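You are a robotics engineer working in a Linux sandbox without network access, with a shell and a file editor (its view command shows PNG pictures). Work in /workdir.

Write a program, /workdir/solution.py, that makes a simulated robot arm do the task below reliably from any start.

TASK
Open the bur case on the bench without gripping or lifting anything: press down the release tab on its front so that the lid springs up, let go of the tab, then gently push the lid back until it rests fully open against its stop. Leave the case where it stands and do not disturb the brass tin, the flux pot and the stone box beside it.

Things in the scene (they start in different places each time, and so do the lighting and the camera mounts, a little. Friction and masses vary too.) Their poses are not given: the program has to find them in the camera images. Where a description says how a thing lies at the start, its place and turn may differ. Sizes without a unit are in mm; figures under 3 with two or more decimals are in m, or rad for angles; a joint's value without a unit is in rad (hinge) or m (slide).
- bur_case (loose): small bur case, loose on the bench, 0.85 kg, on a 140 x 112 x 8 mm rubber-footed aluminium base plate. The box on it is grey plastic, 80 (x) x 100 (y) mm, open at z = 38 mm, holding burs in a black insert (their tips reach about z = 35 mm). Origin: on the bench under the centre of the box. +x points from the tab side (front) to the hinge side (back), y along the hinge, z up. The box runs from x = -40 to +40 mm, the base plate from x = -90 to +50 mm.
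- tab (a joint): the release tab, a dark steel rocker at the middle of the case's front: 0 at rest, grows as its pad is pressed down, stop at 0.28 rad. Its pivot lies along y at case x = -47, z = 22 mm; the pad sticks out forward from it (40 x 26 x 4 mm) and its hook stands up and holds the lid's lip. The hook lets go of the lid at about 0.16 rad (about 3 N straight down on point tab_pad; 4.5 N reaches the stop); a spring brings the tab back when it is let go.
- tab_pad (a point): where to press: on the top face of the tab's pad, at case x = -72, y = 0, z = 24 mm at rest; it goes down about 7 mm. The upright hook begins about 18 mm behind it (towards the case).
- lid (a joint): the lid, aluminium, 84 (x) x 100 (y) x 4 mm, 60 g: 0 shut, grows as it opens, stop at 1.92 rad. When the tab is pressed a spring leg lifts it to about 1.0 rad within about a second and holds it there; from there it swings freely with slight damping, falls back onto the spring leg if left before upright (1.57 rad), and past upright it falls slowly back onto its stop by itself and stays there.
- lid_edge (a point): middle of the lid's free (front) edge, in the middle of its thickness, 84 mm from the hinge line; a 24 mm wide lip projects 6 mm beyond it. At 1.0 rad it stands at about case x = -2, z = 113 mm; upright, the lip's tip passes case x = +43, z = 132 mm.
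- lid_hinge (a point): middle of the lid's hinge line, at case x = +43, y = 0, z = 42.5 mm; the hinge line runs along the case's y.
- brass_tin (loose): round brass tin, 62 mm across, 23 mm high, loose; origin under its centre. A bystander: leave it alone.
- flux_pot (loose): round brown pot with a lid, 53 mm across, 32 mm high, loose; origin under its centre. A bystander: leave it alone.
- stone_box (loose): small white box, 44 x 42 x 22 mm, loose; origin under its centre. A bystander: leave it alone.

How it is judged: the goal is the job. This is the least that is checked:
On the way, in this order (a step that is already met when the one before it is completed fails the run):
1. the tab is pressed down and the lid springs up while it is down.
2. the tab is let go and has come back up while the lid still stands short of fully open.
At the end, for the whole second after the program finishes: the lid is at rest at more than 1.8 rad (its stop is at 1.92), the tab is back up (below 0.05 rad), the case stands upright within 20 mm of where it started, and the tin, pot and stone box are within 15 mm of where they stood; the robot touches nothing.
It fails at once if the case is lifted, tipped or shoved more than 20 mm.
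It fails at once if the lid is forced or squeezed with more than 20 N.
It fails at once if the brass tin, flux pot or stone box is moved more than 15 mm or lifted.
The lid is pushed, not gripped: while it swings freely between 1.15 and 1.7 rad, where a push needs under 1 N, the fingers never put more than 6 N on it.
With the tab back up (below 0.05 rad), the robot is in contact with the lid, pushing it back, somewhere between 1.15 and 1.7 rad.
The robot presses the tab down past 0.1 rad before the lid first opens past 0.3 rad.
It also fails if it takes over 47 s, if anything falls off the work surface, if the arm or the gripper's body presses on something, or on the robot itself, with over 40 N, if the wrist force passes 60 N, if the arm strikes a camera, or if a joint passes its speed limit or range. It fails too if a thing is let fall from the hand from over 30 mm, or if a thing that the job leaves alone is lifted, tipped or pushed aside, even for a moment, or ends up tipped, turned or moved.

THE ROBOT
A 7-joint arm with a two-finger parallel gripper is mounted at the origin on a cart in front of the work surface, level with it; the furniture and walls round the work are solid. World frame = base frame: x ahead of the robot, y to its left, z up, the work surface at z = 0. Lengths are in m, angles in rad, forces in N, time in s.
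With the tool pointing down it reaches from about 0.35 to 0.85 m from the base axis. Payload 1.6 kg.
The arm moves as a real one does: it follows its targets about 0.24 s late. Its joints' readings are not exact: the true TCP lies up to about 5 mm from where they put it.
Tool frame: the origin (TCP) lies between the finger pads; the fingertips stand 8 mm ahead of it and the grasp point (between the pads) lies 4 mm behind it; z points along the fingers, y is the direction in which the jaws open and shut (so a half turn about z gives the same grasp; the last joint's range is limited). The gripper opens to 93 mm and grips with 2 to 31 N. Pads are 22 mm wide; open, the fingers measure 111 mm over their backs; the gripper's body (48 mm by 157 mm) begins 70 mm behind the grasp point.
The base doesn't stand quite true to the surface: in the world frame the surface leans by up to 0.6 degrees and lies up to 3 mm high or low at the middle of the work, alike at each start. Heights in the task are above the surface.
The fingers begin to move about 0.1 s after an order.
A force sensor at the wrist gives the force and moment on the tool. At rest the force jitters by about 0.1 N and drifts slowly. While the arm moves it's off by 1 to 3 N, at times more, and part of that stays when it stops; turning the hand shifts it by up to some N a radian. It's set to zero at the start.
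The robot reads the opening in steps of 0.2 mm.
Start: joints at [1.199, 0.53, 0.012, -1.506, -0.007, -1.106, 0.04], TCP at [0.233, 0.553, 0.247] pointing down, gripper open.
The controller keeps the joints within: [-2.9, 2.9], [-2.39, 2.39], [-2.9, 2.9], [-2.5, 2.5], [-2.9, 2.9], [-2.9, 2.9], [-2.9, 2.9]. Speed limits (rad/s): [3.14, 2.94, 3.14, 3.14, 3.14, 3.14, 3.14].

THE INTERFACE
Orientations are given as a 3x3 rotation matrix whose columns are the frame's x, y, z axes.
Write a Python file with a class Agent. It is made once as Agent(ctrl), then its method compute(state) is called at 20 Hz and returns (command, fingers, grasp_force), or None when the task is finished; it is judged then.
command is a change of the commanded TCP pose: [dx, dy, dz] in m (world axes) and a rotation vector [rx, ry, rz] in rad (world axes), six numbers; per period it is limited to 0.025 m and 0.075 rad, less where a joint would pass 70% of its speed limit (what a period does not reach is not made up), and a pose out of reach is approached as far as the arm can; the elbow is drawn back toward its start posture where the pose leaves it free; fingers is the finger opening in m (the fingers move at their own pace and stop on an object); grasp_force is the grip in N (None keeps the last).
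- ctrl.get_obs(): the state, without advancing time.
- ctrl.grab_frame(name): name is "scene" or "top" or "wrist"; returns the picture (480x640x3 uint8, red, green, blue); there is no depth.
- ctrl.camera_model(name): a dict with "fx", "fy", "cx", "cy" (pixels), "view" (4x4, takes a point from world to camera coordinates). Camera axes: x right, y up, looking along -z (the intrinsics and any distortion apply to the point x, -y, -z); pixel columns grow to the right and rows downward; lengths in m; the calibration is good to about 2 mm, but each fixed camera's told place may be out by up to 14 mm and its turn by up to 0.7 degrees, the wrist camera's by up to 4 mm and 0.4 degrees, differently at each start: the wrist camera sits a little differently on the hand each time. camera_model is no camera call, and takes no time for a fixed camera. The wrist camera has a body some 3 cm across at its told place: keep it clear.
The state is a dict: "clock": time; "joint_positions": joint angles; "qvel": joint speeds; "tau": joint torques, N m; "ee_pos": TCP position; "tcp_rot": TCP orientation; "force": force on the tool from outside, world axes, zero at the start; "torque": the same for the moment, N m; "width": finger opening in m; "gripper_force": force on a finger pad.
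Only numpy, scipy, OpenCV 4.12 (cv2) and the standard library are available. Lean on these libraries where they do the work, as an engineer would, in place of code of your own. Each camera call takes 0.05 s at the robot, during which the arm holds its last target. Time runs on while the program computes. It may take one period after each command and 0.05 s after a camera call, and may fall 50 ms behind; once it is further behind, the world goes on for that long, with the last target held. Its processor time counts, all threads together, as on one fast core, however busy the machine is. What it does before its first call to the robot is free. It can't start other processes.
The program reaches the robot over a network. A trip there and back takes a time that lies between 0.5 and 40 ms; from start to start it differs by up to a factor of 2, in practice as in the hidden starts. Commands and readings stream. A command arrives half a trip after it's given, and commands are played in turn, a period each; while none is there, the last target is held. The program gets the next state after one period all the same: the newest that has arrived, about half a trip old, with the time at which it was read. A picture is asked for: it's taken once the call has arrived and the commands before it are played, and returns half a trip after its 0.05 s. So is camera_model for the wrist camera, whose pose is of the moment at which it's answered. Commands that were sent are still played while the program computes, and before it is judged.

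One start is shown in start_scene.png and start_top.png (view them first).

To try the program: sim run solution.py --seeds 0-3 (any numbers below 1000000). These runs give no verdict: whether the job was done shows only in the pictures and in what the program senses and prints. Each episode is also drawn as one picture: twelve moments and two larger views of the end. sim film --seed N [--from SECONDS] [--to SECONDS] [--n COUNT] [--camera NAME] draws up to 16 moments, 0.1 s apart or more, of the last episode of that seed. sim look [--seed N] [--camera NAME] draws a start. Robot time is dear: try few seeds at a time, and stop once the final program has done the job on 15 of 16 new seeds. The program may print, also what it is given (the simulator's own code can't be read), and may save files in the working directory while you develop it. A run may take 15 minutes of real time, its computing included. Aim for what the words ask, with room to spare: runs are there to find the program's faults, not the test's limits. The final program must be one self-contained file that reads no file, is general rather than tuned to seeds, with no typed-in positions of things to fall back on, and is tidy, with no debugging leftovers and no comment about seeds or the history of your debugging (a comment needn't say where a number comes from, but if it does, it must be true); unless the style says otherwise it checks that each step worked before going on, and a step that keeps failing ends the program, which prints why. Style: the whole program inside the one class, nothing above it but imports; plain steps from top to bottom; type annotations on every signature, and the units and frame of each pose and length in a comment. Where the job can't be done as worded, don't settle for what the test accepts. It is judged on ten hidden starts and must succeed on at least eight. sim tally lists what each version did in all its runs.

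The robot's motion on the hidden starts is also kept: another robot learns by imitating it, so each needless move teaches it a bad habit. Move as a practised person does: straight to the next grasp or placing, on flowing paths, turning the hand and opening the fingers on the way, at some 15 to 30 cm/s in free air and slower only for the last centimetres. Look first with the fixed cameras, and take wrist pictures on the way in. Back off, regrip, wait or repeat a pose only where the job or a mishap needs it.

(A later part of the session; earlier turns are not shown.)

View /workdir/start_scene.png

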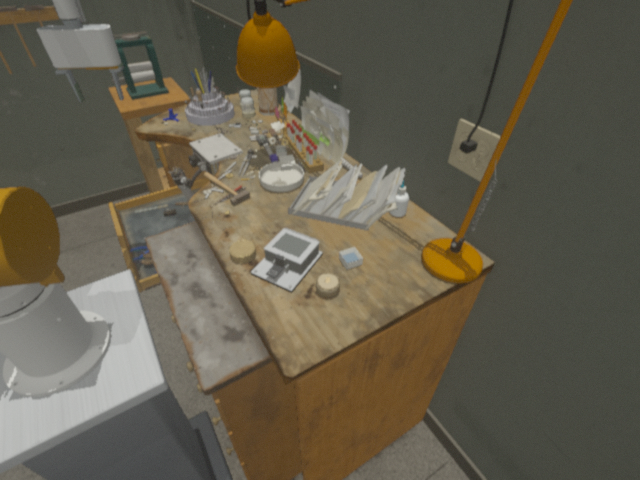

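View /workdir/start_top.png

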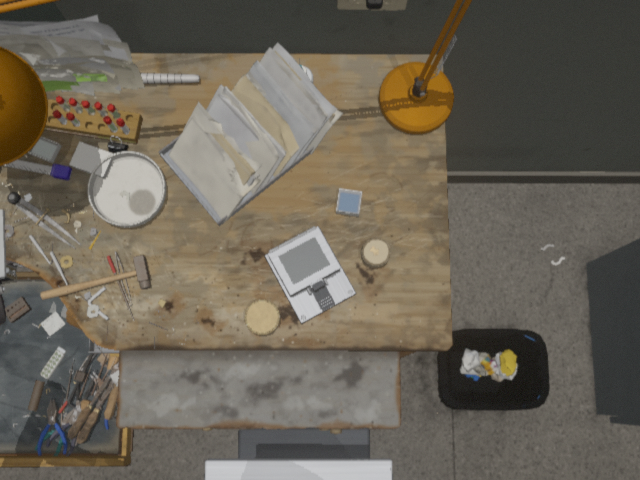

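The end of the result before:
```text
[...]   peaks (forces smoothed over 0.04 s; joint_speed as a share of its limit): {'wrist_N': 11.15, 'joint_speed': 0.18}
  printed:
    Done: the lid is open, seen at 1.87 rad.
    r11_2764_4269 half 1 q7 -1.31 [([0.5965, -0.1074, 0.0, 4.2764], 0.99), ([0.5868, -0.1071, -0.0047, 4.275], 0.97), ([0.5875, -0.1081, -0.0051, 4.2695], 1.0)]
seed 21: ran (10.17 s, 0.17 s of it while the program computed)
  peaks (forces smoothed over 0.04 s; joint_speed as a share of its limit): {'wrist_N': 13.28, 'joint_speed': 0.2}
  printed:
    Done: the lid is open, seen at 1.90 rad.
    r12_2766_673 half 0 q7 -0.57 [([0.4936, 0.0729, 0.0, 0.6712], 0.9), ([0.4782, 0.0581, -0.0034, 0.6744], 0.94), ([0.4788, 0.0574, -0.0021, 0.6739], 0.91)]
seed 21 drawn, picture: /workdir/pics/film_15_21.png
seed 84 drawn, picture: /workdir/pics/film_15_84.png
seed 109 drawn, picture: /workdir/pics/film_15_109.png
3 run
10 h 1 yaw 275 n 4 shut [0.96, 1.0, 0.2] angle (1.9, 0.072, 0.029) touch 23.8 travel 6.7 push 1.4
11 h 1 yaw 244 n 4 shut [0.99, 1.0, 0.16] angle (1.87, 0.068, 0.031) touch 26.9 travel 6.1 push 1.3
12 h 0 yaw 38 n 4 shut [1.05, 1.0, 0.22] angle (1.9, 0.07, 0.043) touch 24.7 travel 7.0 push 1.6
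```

```bash
cd /workdir; sim run solution.py --seeds 1000-1007; sim run solution.py --seeds 1008-1015; sim tally; python3 - <<'E'
import cv2,glob,numpy as np
im=[cv2.imread(glob.glob(f'pics/film_*_{s}.png')[0]) for s in range(1000,1016)]
im=[cv2.resize(i[675:,:600],(480,360),interpolation=cv2.INTER_AREA) for i in im]
cv2.imwrite('m.png',np.vstack([np.hstack(im[i:i+4]) for i in range(0,16,4)]))
E
```

View /workdir/m.png

```bash
cd /workdir; cat solution.py
```

```text
seed 1000: ran (10.92 s, 0.16 s of it while the program computed)
  peaks (forces smoothed over 0.04 s; joint_speed as a share of its limit): {'wrist_N': 11.35, 'joint_speed': 0.21}
  printed:
    Done: the lid is open, seen at 1.91 rad.
seed 1001: ran (11.05 s, 0.17 s of it while the program computed)
  peaks (forces smoothed over 0.04 s; joint_speed as a share of its limit): {'wrist_N': 10.12, 'joint_speed': 0.3}
  printed:
    Done: the lid is open, seen at 1.90 rad.
seed 1002: ran (10.9 s, 0.17 s of it while the program computed)
  peaks (forces smoothed over 0.04 s; joint_speed as a share of its limit): {'wrist_N': 11.48, 'joint_speed': 0.18}
  printed:
    Done: the lid is open, seen at 1.90 rad.
seed 1003: ran (10.25 s, 0.17 s of it while the program computed)
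  peaks (forces smoothed over 0.04 s; joint_speed as a share of its limit): {'wrist_N': 11.58, 'joint_speed': 0.21}
  printed:
    Done: the lid is open, seen at 1.91 rad.
seed 1004: ran (10.92 s, 0.18 s of it while the program computed)
  peaks (forces smoothed over 0.04 s; joint_speed as a share of its limit): {'wrist_N': 13.36, 'joint_speed': 0.19}
  printed:
    Done: the lid is open, seen at 1.90 rad.
seed 1005: ran (11.09 s, 0.18 s of it while the program computed)
  peaks (forces smoothed over 0.04 s; joint_speed as a share of its limit): {'wrist_N': 9.78, 'joint_speed': 0.2}
  printed:
    Done: the lid is open, seen at 1.93 rad.
seed 1006: ran (10.57 s, 0.17 s of it while the program computed)
  peaks (forces smoothed over 0.04 s; joint_speed as a share of its limit): {'wrist_N': 10.96, 'joint_speed': 0.18}
  printed:
    Done: the lid is open, seen at 1.90 rad.
seed 1007: ran (10.65 s, 0.17 s of it while the program computed)
  peaks (forces smoothed over 0.04 s; joint_speed as a share of its limit): {'wrist_N': 10.96, 'joint_speed': 0.16}
  printed:
    Done: the lid is open, seen at 1.87 rad.
seed 1000 drawn, picture: /workdir/pics/film_23_1000.png
seed 1001 drawn, picture: /workdir/pics/film_23_1001.png
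seed 1002 drawn, picture: /workdir/pics/film_23_1002.png
seed 1003 drawn, picture: /workdir/pics/film_23_1003.png
seed 1004 drawn, picture: /workdir/pics/film_23_1004.png
seed 1005 drawn, picture: /workdir/pics/film_23_1005.png
seed 1006 drawn, picture: /workdir/pics/film_23_1006.png
seed 1007 drawn, picture: /workdir/pics/film_23_1007.png
8 run
seed 1008: ran (11.05 s, 0.17 s of it while the program computed)
  peaks (forces smoothed over 0.04 s; joint_speed as a share of its limit): {'wrist_N': 10.92, 'joint_speed': 0.16}
  printed:
    Done: the lid is open, seen at 1.91 rad.
seed 1009: ran (10.22 s, 0.18 s of it while the program computed)
  peaks (forces smoothed over 0.04 s; joint_speed as a share of its limit): {'wrist_N': 12.72, 'joint_speed': 0.17}
  printed:
    Done: the lid is open, seen at 1.87 rad.
seed 1010: ran (10.36 s, 0.18 s of it while the program computed)
  peaks (forces smoothed over 0.04 s; joint_speed as a share of its limit): {'wrist_N': 11.19, 'joint_speed': 0.17}
  printed:
    Done: the lid is open, seen at 1.90 rad.
seed 1011: ran (10.48 s, 0.19 s of it while the program computed)
  peaks (forces smoothed over 0.04 s; joint_speed as a share of its limit): {'wrist_N': 13.44, 'joint_speed': 0.21}
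  printed:
    Done: the lid is open, seen at 1.91 rad.
seed 1012: ran (10.27 s, 0.16 s of it while the program computed)
  peaks (forces smoothed over 0.04 s; joint_speed as a share of its limit): {'wrist_N': 12.44, 'joint_speed': 0.19}
  printed:
    Done: the lid is open, seen at 1.89 rad.
seed 1013: ran (10.91 s, 0.2 s of it while the program computed)
  peaks (forces smoothed over 0.04 s; joint_speed as a share of its limit): {'wrist_N': 10.44, 'joint_speed': 0.19}
  printed:
    Done: the lid is open, seen at 1.90 rad.
seed 1014: ran (10.6 s, 0.17 s of it while the program computed)
  peaks (forces smoothed over 0.04 s; joint_speed as a share of its limit): {'wrist_N': 11.62, 'joint_speed': 0.18}
  printed:
    Done: the lid is open, seen at 1.87 rad.
seed 1015: ran (10.27 s, 0.17 s of it while the program computed)
  peaks (forces smoothed over 0.04 s; joint_speed as a share of its limit): {'wrist_N': 13.7, 'joint_speed': 0.2}
  printed:
    Done: the lid is open, seen at 1.91 rad.
seed 1008 drawn, picture: /workdir/pics/film_31_1008.png
seed 1009 drawn, picture: /workdir/pics/film_31_1009.png
seed 1010 drawn, picture: /workdir/pics/film_31_1010.png
seed 1011 drawn, picture: /workdir/pics/film_31_1011.png
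seed 1012 drawn, picture: /workdir/pics/film_31_1012.png
seed 1013 drawn, picture: /workdir/pics/film_31_1013.png
seed 1014 drawn, picture: /workdir/pics/film_31_1014.png
seed 1015 drawn, picture: /workdir/pics/film_31_1015.png
8 run
version 1, probe.py: 1 runs, on seeds 0; peak wrist force 0 N, highest fall 0 mm, largest shift of a thing to be left alone 0 mm
version 2, explore.py: 1 runs, on seeds 2; peak wrist force 1 N, highest fall 0 mm, largest shift of a thing to be left alone 0 mm
version 3, dbg.py: 2 runs, on seeds 2-3; peak wrist force 22 N, highest fall 0 mm, largest shift of a thing to be left alone 0 mm
version 4, dbg.py: 2 runs, on seeds 1-2; peak wrist force 15 N, highest fall 0 mm, largest shift of a thing to be left alone 0 mm
version 5, dbg.py: 4 runs, on seeds 7,9,20,23; peak wrist force 12 N, highest fall 0 mm, largest shift of a thing to be left alone 0 mm
version 6, fault.py: 2 runs, on seeds 4,8; peak wrist force 13 N, highest fall 0 mm, largest shift of a thing to be left alone 0 mm
version 7, dbg.py: 3 runs, on seeds 21,84,109; peak wrist force 13 N, highest fall 0 mm, largest shift of a thing to be left alone 0 mm
version 8, solution.py as it stands: 16 runs, on seeds 1000-1015; peak wrist force 14 N, highest fall 0 mm, largest shift of a thing to be left alone 0 mm
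```

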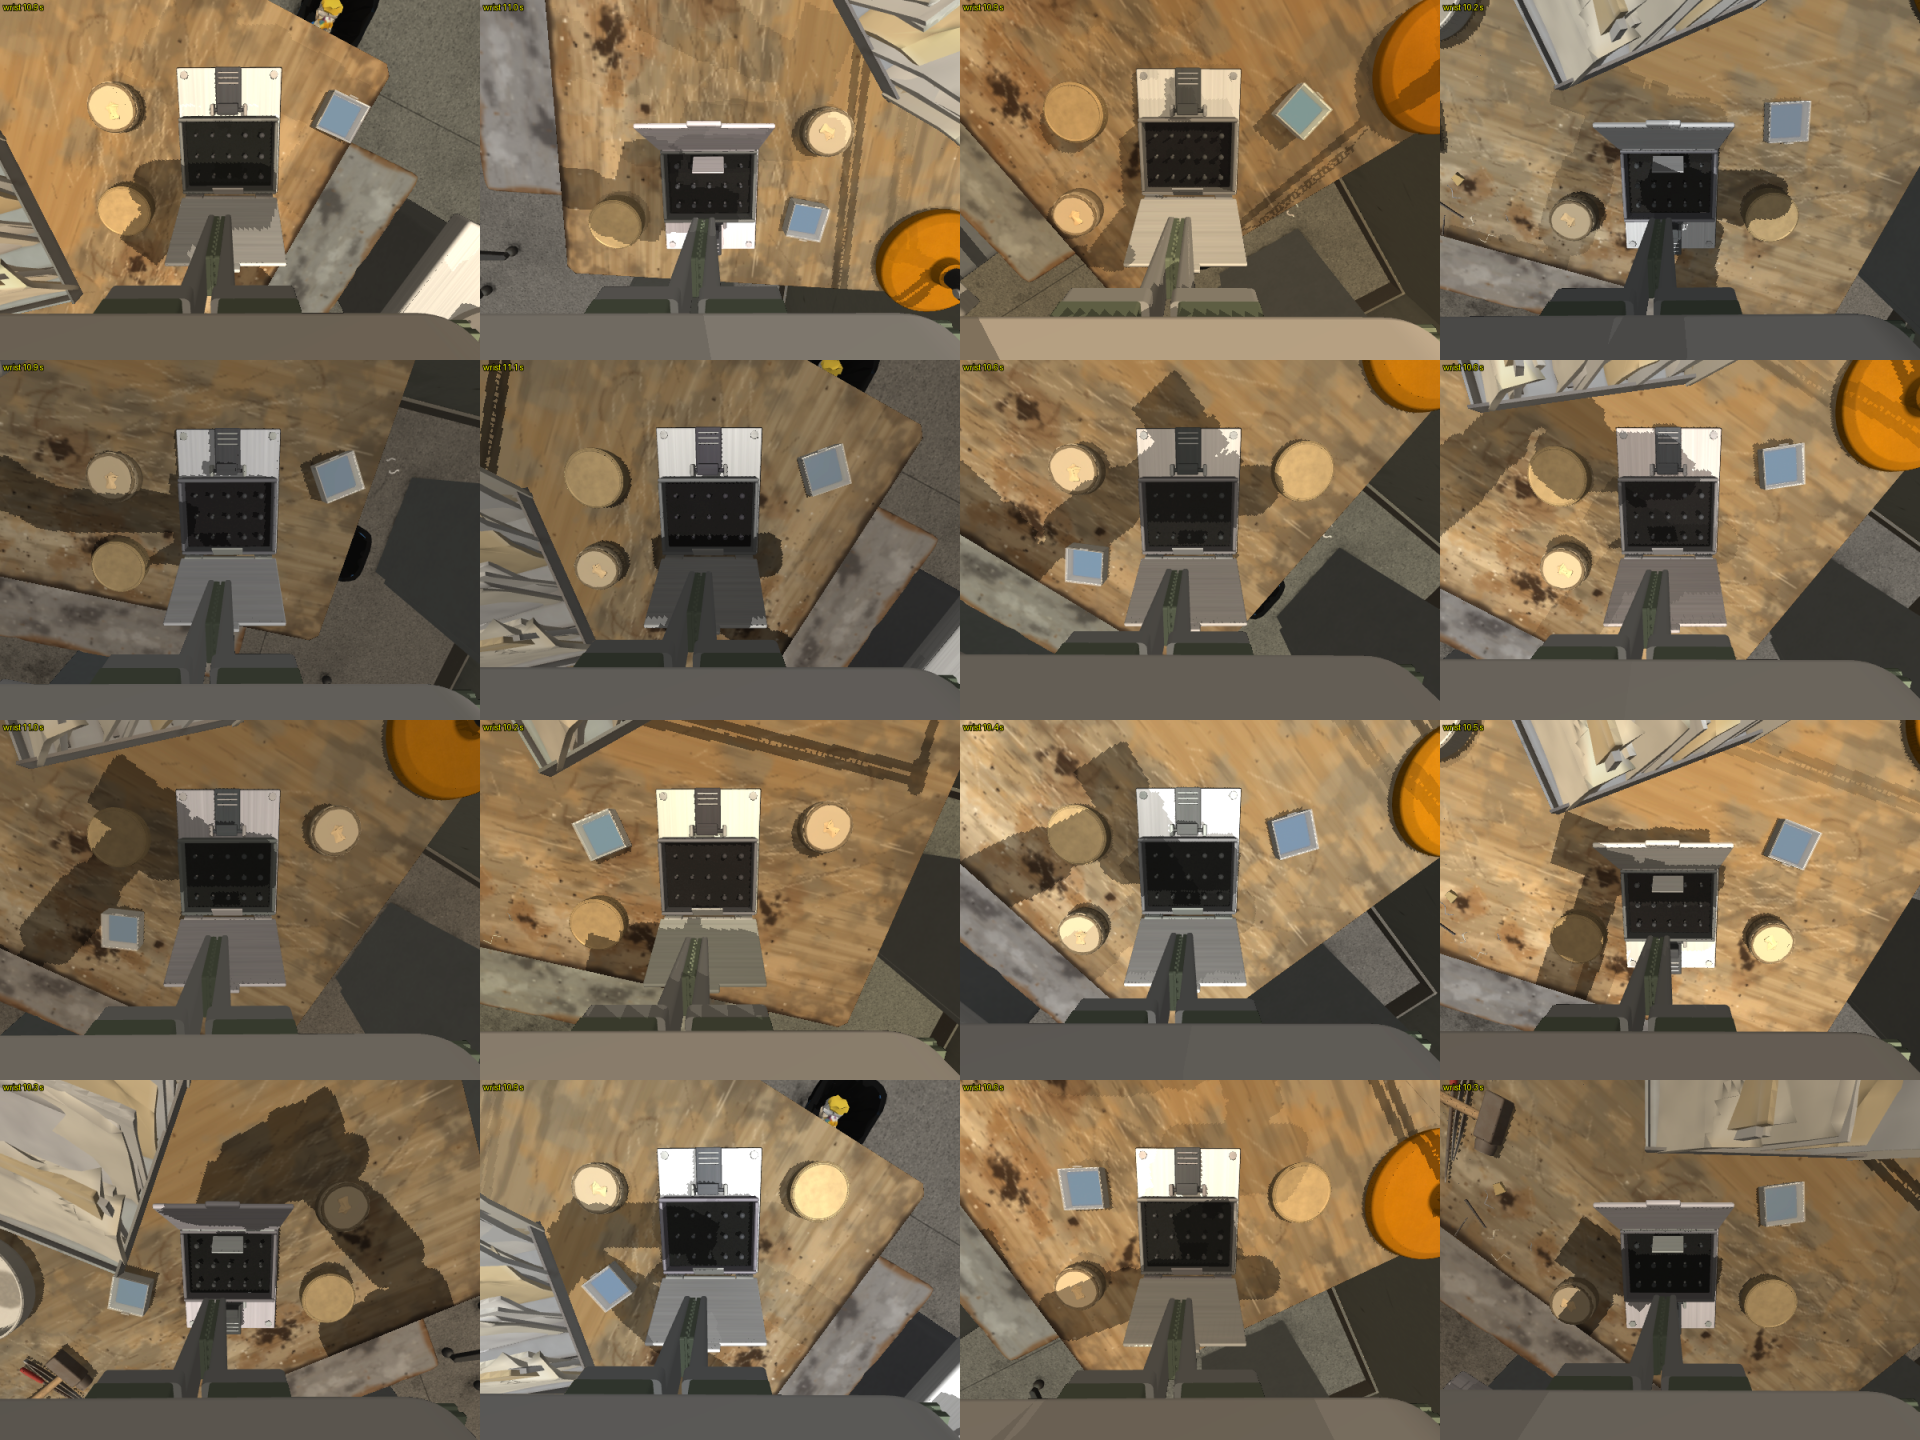

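```text
from typing import Any, Iterator, Optional

import cv2
import numpy as np
from scipy.interpolate import BPoly, make_interp_spline
from scipy.ndimage import map_coordinates
from scipy.optimize import least_squares
from scipy.spatial.transform import Rotation


class Agent:
    """Opens the bur case with shut fingers: presses its tab, lets go, pushes the lid over.

    Units are m, rad, s and N. "World" is the robot's base frame. "Case" is the case's frame:
    origin on the bench under the box, x from tab to hinge, z up. A case pose is
    (x, y, z, yaw) in the world. The hand always points down and is steered by its fingertips.
    """

    PERIOD = 0.05  # s
    TRIES = 3  # of each step

    # The hand
    TIP_AHEAD = 0.008  # m from the TCP to the fingertips, tool z
    TIP_HALF_WIDTH = 0.011  # m, tool x
    GRIP = 10.0  # N, keeps the fingers together
    PICTURE_AGE = 0.06  # s by which a picture is older than the state that comes with it
    # px (column, row): what the shut hand hides of a wrist picture, with room for the mount's play
    HAND_OUTLINE = ((0, 479), (0, 410), (110, 410), (130, 372), (236, 372), (262, 266),
                    (320, 266), (330, 372), (410, 372), (425, 410), (639, 410), (639, 479))

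    # Motion
    TRAVEL_SPEED = 0.28  # m/s
    NEAR_SPEED = 0.18  # m/s, round the case
    CLOSING_SPEED = 0.1  # m/s, over the last centimetres
    PUSH_SPEED = 0.06  # m/s, against the lid
    TOUCH_SPEED = 0.015  # m/s, onto the tab
    PRESS_SPEED = 0.005  # m/s, against the tab's spring
    ACCELERATION = 0.6  # m/s^2
    TURN_RATE = 1.3  # rad/s
    PRESS_FORCE = 6.5  # N, a little more than takes the tab to its stop
    BUMP_FORCE = 25.0  # N, more than any step needs

    # The case
    PLATE_CENTRE = np.array([-0.02, 0.0, 0.0])  # m, case
    PAD = np.array([-0.072, 0.0, 0.024])  # m, case: where to press
    HINGE = np.array([0.043, 0.0, 0.0425])  # m, case
    LID_LENGTH = 0.084  # m from the hinge to the free edge
    LIP_LENGTH = 0.090  # m from the hinge to the tip of the lip
    LID_SPRUNG = 1.0  # rad, on the spring leg
    LID_PUSHED = 1.78  # rad, well past upright and short of the stop
    LID_OPEN = 1.8  # rad, beyond which it counts as open
    CLEAR_HEIGHT = 0.17  # m above the bench: fingertips there clear the upright lid
    UP = np.array([0.0, 0.0, 1.0])  # world and case

    # Vision
    GOOD_FIT = 0.65  # share of the edge points in view that must agree with a pose
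    FAR_SEARCH = 0.045  # m, covers the top camera's error
    NEAR_SEARCH = 0.009  # m, covers the error left after a wrist picture
    # Edges of the shut case: start and end (mm, case), and direction (x, y) to the brighter side
    EDGES = (
        ((-90, -52, 8), (-90, -18, 8), (1, 0)),  # base plate
        ((-90, 18, 8), (-90, 52, 8), (1, 0)),
        ((-87, 55, 8), (-52, 55, 8), (0, -1)),
        ((-87, -55, 8), (-52, -55, 8), (0, 1)),
        ((-84, 13, 24), (-62, 13, 24), (0, 1)),  # pad
        ((-84, -13, 24), (-62, -13, 24), (0, -1)),
        ((-38, 50, 44.5), (38, 50, 44.5), (0, -1)),  # lid
        ((-38, -50, 44.5), (38, -50, 44.5), (0, 1)),
        ((-27.5, -33, 44.5), (-27.5, 33, 44.5), (-1, 0)),  # grey panel on the lid
        ((29.5, -33, 44.5), (29.5, 33, 44.5), (1, 0)),
        ((-24, 36.3, 44.5), (26, 36.3, 44.5), (0, 1)),
        ((-24, -36.3, 44.5), (26, -36.3, 44.5), (0, -1)),
    )

    def __init__(self, ctrl: Any) -> None:
        self.ctrl = ctrl
        # m, case: points along the edges, and unit vectors across them
        self.edge_points = np.vstack([np.linspace(a, b, 12) for a, b, _ in self.EDGES]) / 1000
        self.edge_normals = np.repeat([(*n, 0.0) for _, _, n in self.EDGES], 12, axis=0)
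        self.past_hand = cv2.fillPoly(np.ones((480, 640), np.uint8), [np.array(self.HAND_OUTLINE)], 0)

        self.state = ctrl.get_obs()
        rot = self.state["tcp_rot"]
        self.tip = self.state["ee_pos"] - self.TIP_AHEAD * self.UP  # m, world: commanded fingertips
        self.yaw = float(np.arctan2(rot[1, 0], rot[0, 0]))  # rad, world: commanded tool x
        self.velocity = np.zeros(3)  # m/s, world: commanded
        self.case = np.zeros(4)  # case pose, set by find_case
        self.sighting = ()  # the last wrist picture of the shut case, and its camera model
        self.half_turns = 0  # between the case's yaw and the hand's
        # The wrist camera's model, with its view taking points from the tool frame
        self.wrist = dict(ctrl.camera_model("wrist"))
        self.wrist["view"] = self.wrist["view"] @ self.transform(rot, self.state["ee_pos"])
        self.script = self.run()

    def compute(self, state: dict) -> Optional[tuple]:
        self.state = state
        return next(self.script, None)

    # ------------------------------------------------------------------ the job

    def run(self) -> Iterator[tuple]:
        try:
            self.find_case()
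            yield from self.travel_to_case()
            yield from self.release_lid()
            yield from self.open_lid()
        except RuntimeError as reason:
            print(f"Stopped: {reason}.")
            if self.tip[2] < self.CLEAR_HEIGHT:
                above = np.append(self.tip[:2], self.CLEAR_HEIGHT)  # m, world
                yield from self.glide([above], self.NEAR_SPEED, guarded=False)

    def find_case(self) -> None:
        """Finds the case in the top camera's picture."""
        camera = self.ctrl.camera_model("top")
        for _ in range(self.TRIES):
            picture = self.ctrl.grab_frame("top")
            centre, yaw = self.match_plate(picture, camera)
            # The plate looks much alike from all four sides: the edges tell where the tab is.
            poses, qualities = [], []
            for turn in yaw + np.arange(4) * np.pi / 2:
                origin = self.to_world(np.array([*centre, 0.0, turn]), -self.PLATE_CENTRE)  # m, world
                pose, quality = self.fit_case(picture, camera, np.append(origin, turn), 0.009, free_height=False)
                poses.append(pose)
                qualities.append(quality)
            if max(qualities) > self.GOOD_FIT:
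                self.case = poses[np.argmax(qualities)]
                return
        raise RuntimeError("the top camera does not find the case")

    def travel_to_case(self) -> Iterator[tuple]:
        """Swings over the bench and down towards the tab, shutting the fingers and turning the hand."""
        # The hand's long side lies along the hinge, clear of the lid's swing. Of the two such
        # yaws, take the one that turns both the hand and its last joint little.
        spot = self.press_spot()
        easy_yaw = (self.yaw + np.arctan2(spot[1], spot[0])) / 2  # rad, world
        self.half_turns = round((easy_yaw - self.case[3]) / np.pi)
        heading = (spot - self.tip) * [1, 1, 0]
        heading /= np.linalg.norm(heading)
        bend = np.append((spot - 0.07 * heading)[:2], self.tip[2])  # m, world: stay high until here
        lookout = spot - 0.015 * heading + 0.13 * self.UP  # m, world
        yield from self.glide([bend, lookout], self.TRAVEL_SPEED, self.NEAR_SPEED)
        yield from self.sight_case(self.FAR_SEARCH)

    def release_lid(self) -> Iterator[tuple]:
        """Comes down on the tab, presses it, lets it go, and rises to the front of the sprung lid."""
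        for attempt in range(self.TRIES):
            # Control points in m, world, ever lower over the tab
            spot = self.press_spot()
            yield from self.glide([self.lead_point(), spot + 0.08 * self.UP, spot + 0.045 * self.UP],
                                  self.NEAR_SPEED, self.CLOSING_SPEED)
            yield from self.sight_case(self.NEAR_SEARCH)
            spot = self.press_spot()
            yield from self.glide([self.lead_point(), spot + 0.02 * self.UP, spot + 0.007 * self.UP],
                                  self.CLOSING_SPEED, self.TOUCH_SPEED)

            yield from self.press_tab(self.PRESS_FORCE + 2.0 * attempt)

            ready = self.push_spot(self.LID_SPRUNG, 0.02)  # m, world
            yield from self.glide([np.append(spot[:2], ready[2]), ready], self.NEAR_SPEED, self.CLOSING_SPEED)
            if self.lid_is_up(*self.wrist_picture()):
                return
            print("The lid is still shut.")
        raise RuntimeError("pressing the tab does not release the lid")

    def press_tab(self, force: float) -> Iterator[tuple]:
        """Lowers the fingertips until the tab resists with force (N), and holds it down a moment."""
        floor = self.press_spot()[2] - 0.022  # m, world z: lower than the tab can go
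        readings = []  # N, world z
        while self.tip[2] > floor:
            readings.append(self.state["force"][2])
            load = readings[-1] - np.median(readings[:6])  # N above the sensor's offset in free air
            if load > force:
                break
            speed = np.interp(load, [0.6, 1.4], [self.TOUCH_SPEED, self.PRESS_SPEED])  # m/s
            yield self.command(self.tip - speed * self.PERIOD * self.UP, self.yaw)
        # The target runs ahead of the arm: take it back, so that the arm does not lean on the stop.
        height = self.state["ee_pos"][2] - self.TIP_AHEAD + 0.0005  # m, world z
        yield self.command(np.append(self.tip[:2], height), self.yaw)
        yield from self.hold(0.2)

    def open_lid(self) -> Iterator[tuple]:
        """Pushes the lid past upright along the arc of its lip, and draws back as it settles on its stop."""
        arc = [self.push_spot(angle) for angle in np.linspace(self.LID_SPRUNG, self.LID_PUSHED, 20)]  # m, world
        clear = self.to_world(self.case, np.array([0.015, 0.0, self.CLEAR_HEIGHT]))  # m, world: over the box
        for attempt in range(self.TRIES):
            if attempt:  # the lid has fallen back: go over it and down in front of it
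                front = self.push_spot(self.LID_SPRUNG, 0.06)  # m, world
                yield from self.glide([np.append(front[:2], clear[2]), front, self.push_spot(self.LID_SPRUNG, 0.02)],
                                      self.NEAR_SPEED, self.PUSH_SPEED)
            yield from self.follow(np.array([self.tip, *arc]), self.PUSH_SPEED)
            yield from self.glide([clear], self.NEAR_SPEED)
            for _ in range(self.TRIES):
                yield from self.hold(0.25)
                angle = self.lid_angle(*self.wrist_picture())
                if angle > self.LID_OPEN:
                    print(f"Done: the lid is open, seen at {angle:.2f} rad.")
                    return
            print(f"The lid stands at only {angle:.2f} rad.")
        raise RuntimeError("the lid does not stay open")

    def sight_case(self, reach: float) -> Iterator[tuple]:
        """Corrects the case pose, by up to about reach (m), from a wrist picture taken on the move."""
        for _ in range(self.TRIES):
            picture, camera = self.wrist_picture()
            pose, quality = self.fit_case(picture, camera, self.case, reach, free_height=True)
            if quality > self.GOOD_FIT:
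                self.case, self.sighting = pose, (picture, camera)
                return
            print("The wrist picture does not show the case clearly.")
            lookout = self.press_spot() + 0.12 * self.UP  # m, world
            yield from self.glide([lookout], self.NEAR_SPEED)
            yield from self.hold(0.4)
            reach = self.FAR_SEARCH
        raise RuntimeError("the wrist camera does not find the case")

    # ------------------------------------------------------------------ places

    def press_spot(self) -> np.ndarray:
        """Fingertips (m, world) on the tab. The pad tilts away and bears on their edge nearest
        the case, so that edge goes to the pressing point, which also keeps them off the hook."""
        back = self.TIP_HALF_WIDTH - 0.002  # m along case -x; the edge lies just past the point
        return self.to_world(self.case, self.PAD - [back, 0.0, 0.0])

    def push_spot(self, angle: float, gap: float = 0.0) -> np.ndarray:
        """Fingertips (m, world) with the fingers' side gap (m) short of the lid at angle (rad)."""
        overlap = 0.018  # m by which the fingertips reach below the lip
        height = self.LIP_LENGTH * np.sin(angle) - overlap  # m above the hinge
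        # Before upright the lip rests on the fingers' side; after it the fingertips meet the lid.
        touch = min(-self.LIP_LENGTH * np.cos(angle), -height / np.tan(angle))  # m behind the hinge
        touch -= 0.002  # m, half the lid's thickness
        return self.to_world(self.case, self.HINGE + [touch - self.TIP_HALF_WIDTH - gap, 0.0, height])

    def lead_point(self) -> np.ndarray:
        """A control point (m, world) that lets a curve carry on from the present motion."""
        return self.tip + 0.12 * self.velocity  # 0.12 s ahead

    # ------------------------------------------------------------------ motion

    def glide(self, controls: list, speed: float, end_speed: float = 0.0,
              guarded: bool = True) -> Iterator[tuple]:
        """Moves the fingertips along the Bezier curve with these further control points (m, world)."""
        curve = BPoly(np.array([self.tip, *controls])[:, None, :], [0.0, 1.0])
        yield from self.follow(curve(np.linspace(0.0, 1.0, 60)), speed, end_speed, guarded)

    def follow(self, path: np.ndarray, speed: float, end_speed: float = 0.0,
               guarded: bool = True) -> Iterator[tuple]:
        """Moves the fingertips along path (m, world) at speed (m/s), squaring the hand to the case."""
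        arc = np.append(0.0, np.cumsum(np.linalg.norm(np.diff(path, axis=0), axis=1) + 1e-9))  # m
        length = arc[-1]  # m
        start_yaw = self.yaw  # rad, world
        turn = self.case[3] + self.half_turns * np.pi - start_yaw  # rad
        speed = min(speed, self.TURN_RATE * length / (1.5 * abs(turn) + 1e-9))

        marks = [0.0]  # m along the path, one for each period
        now = float(np.linalg.norm(self.velocity))  # m/s
        change = self.ACCELERATION * self.PERIOD  # m/s
        while marks[-1] < length:
            braking = np.sqrt(end_speed ** 2 + self.ACCELERATION * (length - marks[-1]))  # m/s, at half rate
            now = min(np.clip(speed, now - change, now + change), braking)
            marks.append(marks[-1] + now * self.PERIOD)

        point_at = make_interp_spline(arc / length, path, k=1)
        for share in np.array(marks[1:]) / marks[-1]:
            if guarded and np.linalg.norm(self.state["force"]) > self.BUMP_FORCE:
                raise RuntimeError("the hand has bumped into something")
            yield self.command(point_at(share), start_yaw + turn * share ** 2 * (3 - 2 * share))

    def hold(self, seconds: float) -> Iterator[tuple]:
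        for _ in range(round(seconds / self.PERIOD)):
            yield self.command(self.tip, self.yaw)

    def command(self, tip: np.ndarray, yaw: float) -> tuple:
        """The order that takes the fingertips to tip (m, world) and the hand to yaw (rad, world)."""
        step = np.array([*(tip - self.tip), 0.0, 0.0, yaw - self.yaw])
        self.tip, self.yaw, self.velocity = tip, yaw, step[:3] / self.PERIOD
        return step, 0.0, self.GRIP

    # ------------------------------------------------------------------ vision

    def wrist_picture(self) -> tuple[np.ndarray, dict]:
        """A wrist picture, and the camera's model (view from the world) at the moment it was taken."""
        before = self.ctrl.get_obs()
        picture = self.ctrl.grab_frame("wrist")
        after = self.ctrl.get_obs()
        share = 1.0 - self.PICTURE_AGE / max(after["clock"] - before["clock"], self.PERIOD)
        turn = Rotation.from_matrix(after["tcp_rot"] @ before["tcp_rot"].T).as_rotvec()
        tool = self.transform(Rotation.from_rotvec(share * turn).as_matrix() @ before["tcp_rot"],
                              before["ee_pos"] + share * (after["ee_pos"] - before["ee_pos"]))
        return picture, dict(self.wrist, view=self.wrist["view"] @ np.linalg.inv(tool), clear=self.past_hand)

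    def match_plate(self, picture: np.ndarray, camera: dict) -> tuple[np.ndarray, float]:
        """Centre (x, y in m, world) and yaw (rad, world) of the best match to the case seen from above."""
        cell = 0.004  # m
        xs, ys = np.arange(0.25, 0.95, cell), np.arange(-0.5, 0.5, cell)  # m, world: the arm's reach
        plane = np.stack(np.broadcast_arrays(xs[None, :], ys[:, None], self.PAD[2]), axis=-1)
        plan = cv2.remap(cv2.GaussianBlur(picture, (0, 0), 0.8),
                         self.project(camera, plane).astype(np.float32), None, cv2.INTER_LINEAR)
        plan = np.log(plan.astype(np.float32) + 8)
        # Brightness, and blue against red, which sets metal apart from wood even in shadow
        features = np.dstack([plan.mean(axis=2), 2 * (plan[..., 2] - plan[..., 0])])

        half = 27  # cells
        dx, dy = np.meshgrid(*[np.arange(-half, half + 1) * cell] * 2)  # m, world, from the plate's centre
        matches = []
        for yaw in np.radians(np.arange(0, 360, 6)):
            x = np.cos(yaw) * dx + np.sin(yaw) * dy + self.PLATE_CENTRE[0]  # m, case
            y = np.abs(np.cos(yaw) * dy - np.sin(yaw) * dx)  # m, case
            template = np.zeros((*x.shape, 2), np.float32)
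            template[(x > -0.090) & (x < 0.050) & (y < 0.056)] = (0.5, 1.0)  # plate and lid
            template[(x > -0.028) & (x < 0.030) & (y < 0.037)] = (0.05, 1.0)  # panel
            template[(x > -0.088) & (x < -0.044) & (y < 0.013)] = (-0.6, 1.0)  # tab
            scores = cv2.matchTemplate(features, cv2.GaussianBlur(template, (0, 0), 0.7), cv2.TM_CCOEFF_NORMED)
            _, score, _, (column, row) = cv2.minMaxLoc(scores)
            matches.append((score, xs[column + half], ys[row + half], yaw))
        _, x, y, yaw = max(matches)
        return np.array([x, y]), yaw

    def fit_case(self, picture: np.ndarray, camera: dict, guess: np.ndarray, reach: float,
                 free_height: bool) -> tuple[np.ndarray, float]:
        """Fits the shut case's edges to a picture, searching within reach (m) of the pose guess.
        Returns the case pose and the share of the edge points in view that agree with it."""
        shade = self.shade(picture)
        points, normals = self.edge_points, self.edge_normals

        # Slide the edges over the bench to where most of them have the right contrast.
        steps = np.arange(-reach, reach + 1e-6, 0.003)  # m
        shifts = np.stack(np.broadcast_arrays(steps[:, None], steps, 0.0), axis=-1).reshape(-1, 1, 3)  # m, world
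        bright, dark = (self.sample(shade, camera, self.to_world(guess, points[::2] + side * normals[::2]) + shifts)
                        for side in (0.003, -0.003))  # m to either side of the edges
        votes = np.nansum(np.clip(bright - dark, -0.3, 0.3), axis=1)
        pose = guess + np.append(shifts[votes.argmax(), 0], 0.0)

        # Draw each point to the sharpest step across its edge, in ever narrower bands.
        free = np.array([1.0, 1.0, float(free_height), 1.0])
        for band in (0.006, 0.004, 0.003):  # m
            across = np.linspace(-band, band, 25)  # m
            lines = self.to_world(pose, points[:, None] + across[:, None] * normals[:, None])
            profiles = self.sample(shade, camera, lines)
            in_view = ~np.isnan(profiles).any(axis=1)
            slopes = np.gradient(np.exp(np.nan_to_num(profiles)), axis=1)
            found = in_view & (profiles[:, -1] - profiles[:, 0] > 0.1)
            if found.sum() < 30:
                return guess, 0.0
            targets = self.project(camera, lines[found, slopes[found].argmax(axis=1)])  # px
            along = (self.project(camera, self.to_world(pose, points + 0.001 * np.cross(self.UP, normals)))
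                     - self.project(camera, self.to_world(pose, points)))[found]
            sideways = along[:, ::-1] * [1, -1] / np.linalg.norm(along, axis=1, keepdims=True)

            def misses(change: np.ndarray) -> np.ndarray:
                """Distances (px) of the edges from their targets, then a faint pull on the pose's change."""
                seen = self.project(camera, self.to_world(pose + free * change, points[found]))
                return np.append(((seen - targets) * sideways).sum(axis=1), change)

            fit = least_squares(misses, np.zeros(4), loss="soft_l1", f_scale=0.5,
                                x_scale=[1, 1, 1, 20], ftol=1e-3)
            pose = pose + free * fit.x
        return pose, float((np.abs(fit.fun[:-4]) < 1.5).sum() / in_view.sum())

    def lid_is_up(self, picture: np.ndarray, camera: dict) -> bool:
        """Whether the black insert shows where the last sighting had the front of the shut lid."""
        front = np.mgrid[-0.038:-0.018:0.002, -0.042:0.043:0.003, 0.0445:0.045].reshape(3, -1).T  # m, case
        now, before = (self.sample(self.shade(image), model, self.to_world(self.case, front))
                       for image, model in ((picture, camera), self.sighting))
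        return bool(np.exp(np.nanpercentile(now - before, 25)) < 0.6)

    def lid_angle(self, picture: np.ndarray, camera: dict) -> float:
        """The angle (rad) at which the raised lid's outline best follows the picture's edges."""
        colours = np.log(cv2.GaussianBlur(picture.astype(np.float32), (0, 0), 1.2) + 8)
        slopes = np.stack([cv2.Sobel(colours, -1, *axis) / 8 for axis in ((1, 0), (0, 1))], axis=-1)
        # m (from the hinge, along it): up one side of the lid, over its free edge, down the other
        corners = [(0.03, -0.05), (self.LID_LENGTH, -0.05), (self.LID_LENGTH, 0.05), (0.03, 0.05)]
        outline = np.vstack([np.linspace(a, b, 25, endpoint=False) for a, b in zip(corners, corners[1:])])
        angles = np.arange(0.7, 2.1, 0.01)
        scores = []
        for angle in angles:
            lid_axes = np.array([[-np.cos(angle), 0.0, np.sin(angle)], [0.0, 1.0, 0.0]])  # case
            pixels = self.project(camera, self.to_world(self.case, self.HINGE + outline @ lid_axes))
            across = np.gradient(pixels, axis=0)[:, ::-1] * [1, -1]
            across /= np.linalg.norm(across, axis=1, keepdims=True)
            columns, rows = np.clip(np.round(pixels), 0, [639, 479]).astype(int).T
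            strength = np.abs(np.einsum("ncd,nd->nc", slopes[rows, columns], across)).max(axis=1)
            in_view = camera["clear"][rows, columns]
            scores.append(np.sum(np.minimum(strength, 0.1) * in_view) / (in_view.sum() + 10))
        return float(angles[np.argmax(scores)])

    @staticmethod
    def shade(picture: np.ndarray) -> np.ndarray:
        """Logarithm of the blue channel: metal is bright in it, and a shadow keeps an edge's step."""
        return np.log(cv2.GaussianBlur(picture[..., 2].astype(np.float32), (0, 0), 0.8) + 8)

    def sample(self, shade: np.ndarray, camera: dict, points: np.ndarray) -> np.ndarray:
        """The picture's values at points (m, world); NaN outside it or behind the hand."""
        where = np.moveaxis(self.project(camera, points)[..., ::-1], -1, 0)  # px: rows, columns
        values = map_coordinates(shade, where, order=1, cval=np.nan)
        if "clear" in camera:
            values[map_coordinates(camera["clear"], where, order=0) == 0] = np.nan
        return values

    # ------------------------------------------------------------------ geometry

    @staticmethod
    def project(camera: dict, points: np.ndarray) -> np.ndarray:
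        """Pixels (column, row) of points (m, world)."""
        x, y, z = np.moveaxis(points @ camera["view"][:3, :3].T + camera["view"][:3, 3], -1, 0)
        return np.stack([camera["cx"] - camera["fx"] * x / z, camera["cy"] + camera["fy"] * y / z], axis=-1)

    @staticmethod
    def to_world(pose: np.ndarray, points: np.ndarray) -> np.ndarray:
        """Takes points (m) from the frame of a case pose to the world."""
        cos, sin = np.cos(pose[3]), np.sin(pose[3])
        return points @ np.array([[cos, sin, 0.0], [-sin, cos, 0.0], [0.0, 0.0, 1.0]]) + pose[:3]

    @staticmethod
    def transform(rotation: np.ndarray, position: np.ndarray) -> np.ndarray:
        """The 4x4 matrix that takes points (m) from a frame with this world pose to the world."""
        return np.vstack([np.column_stack([rotation, position]), [0.0, 0.0, 0.0, 1.0]])
```

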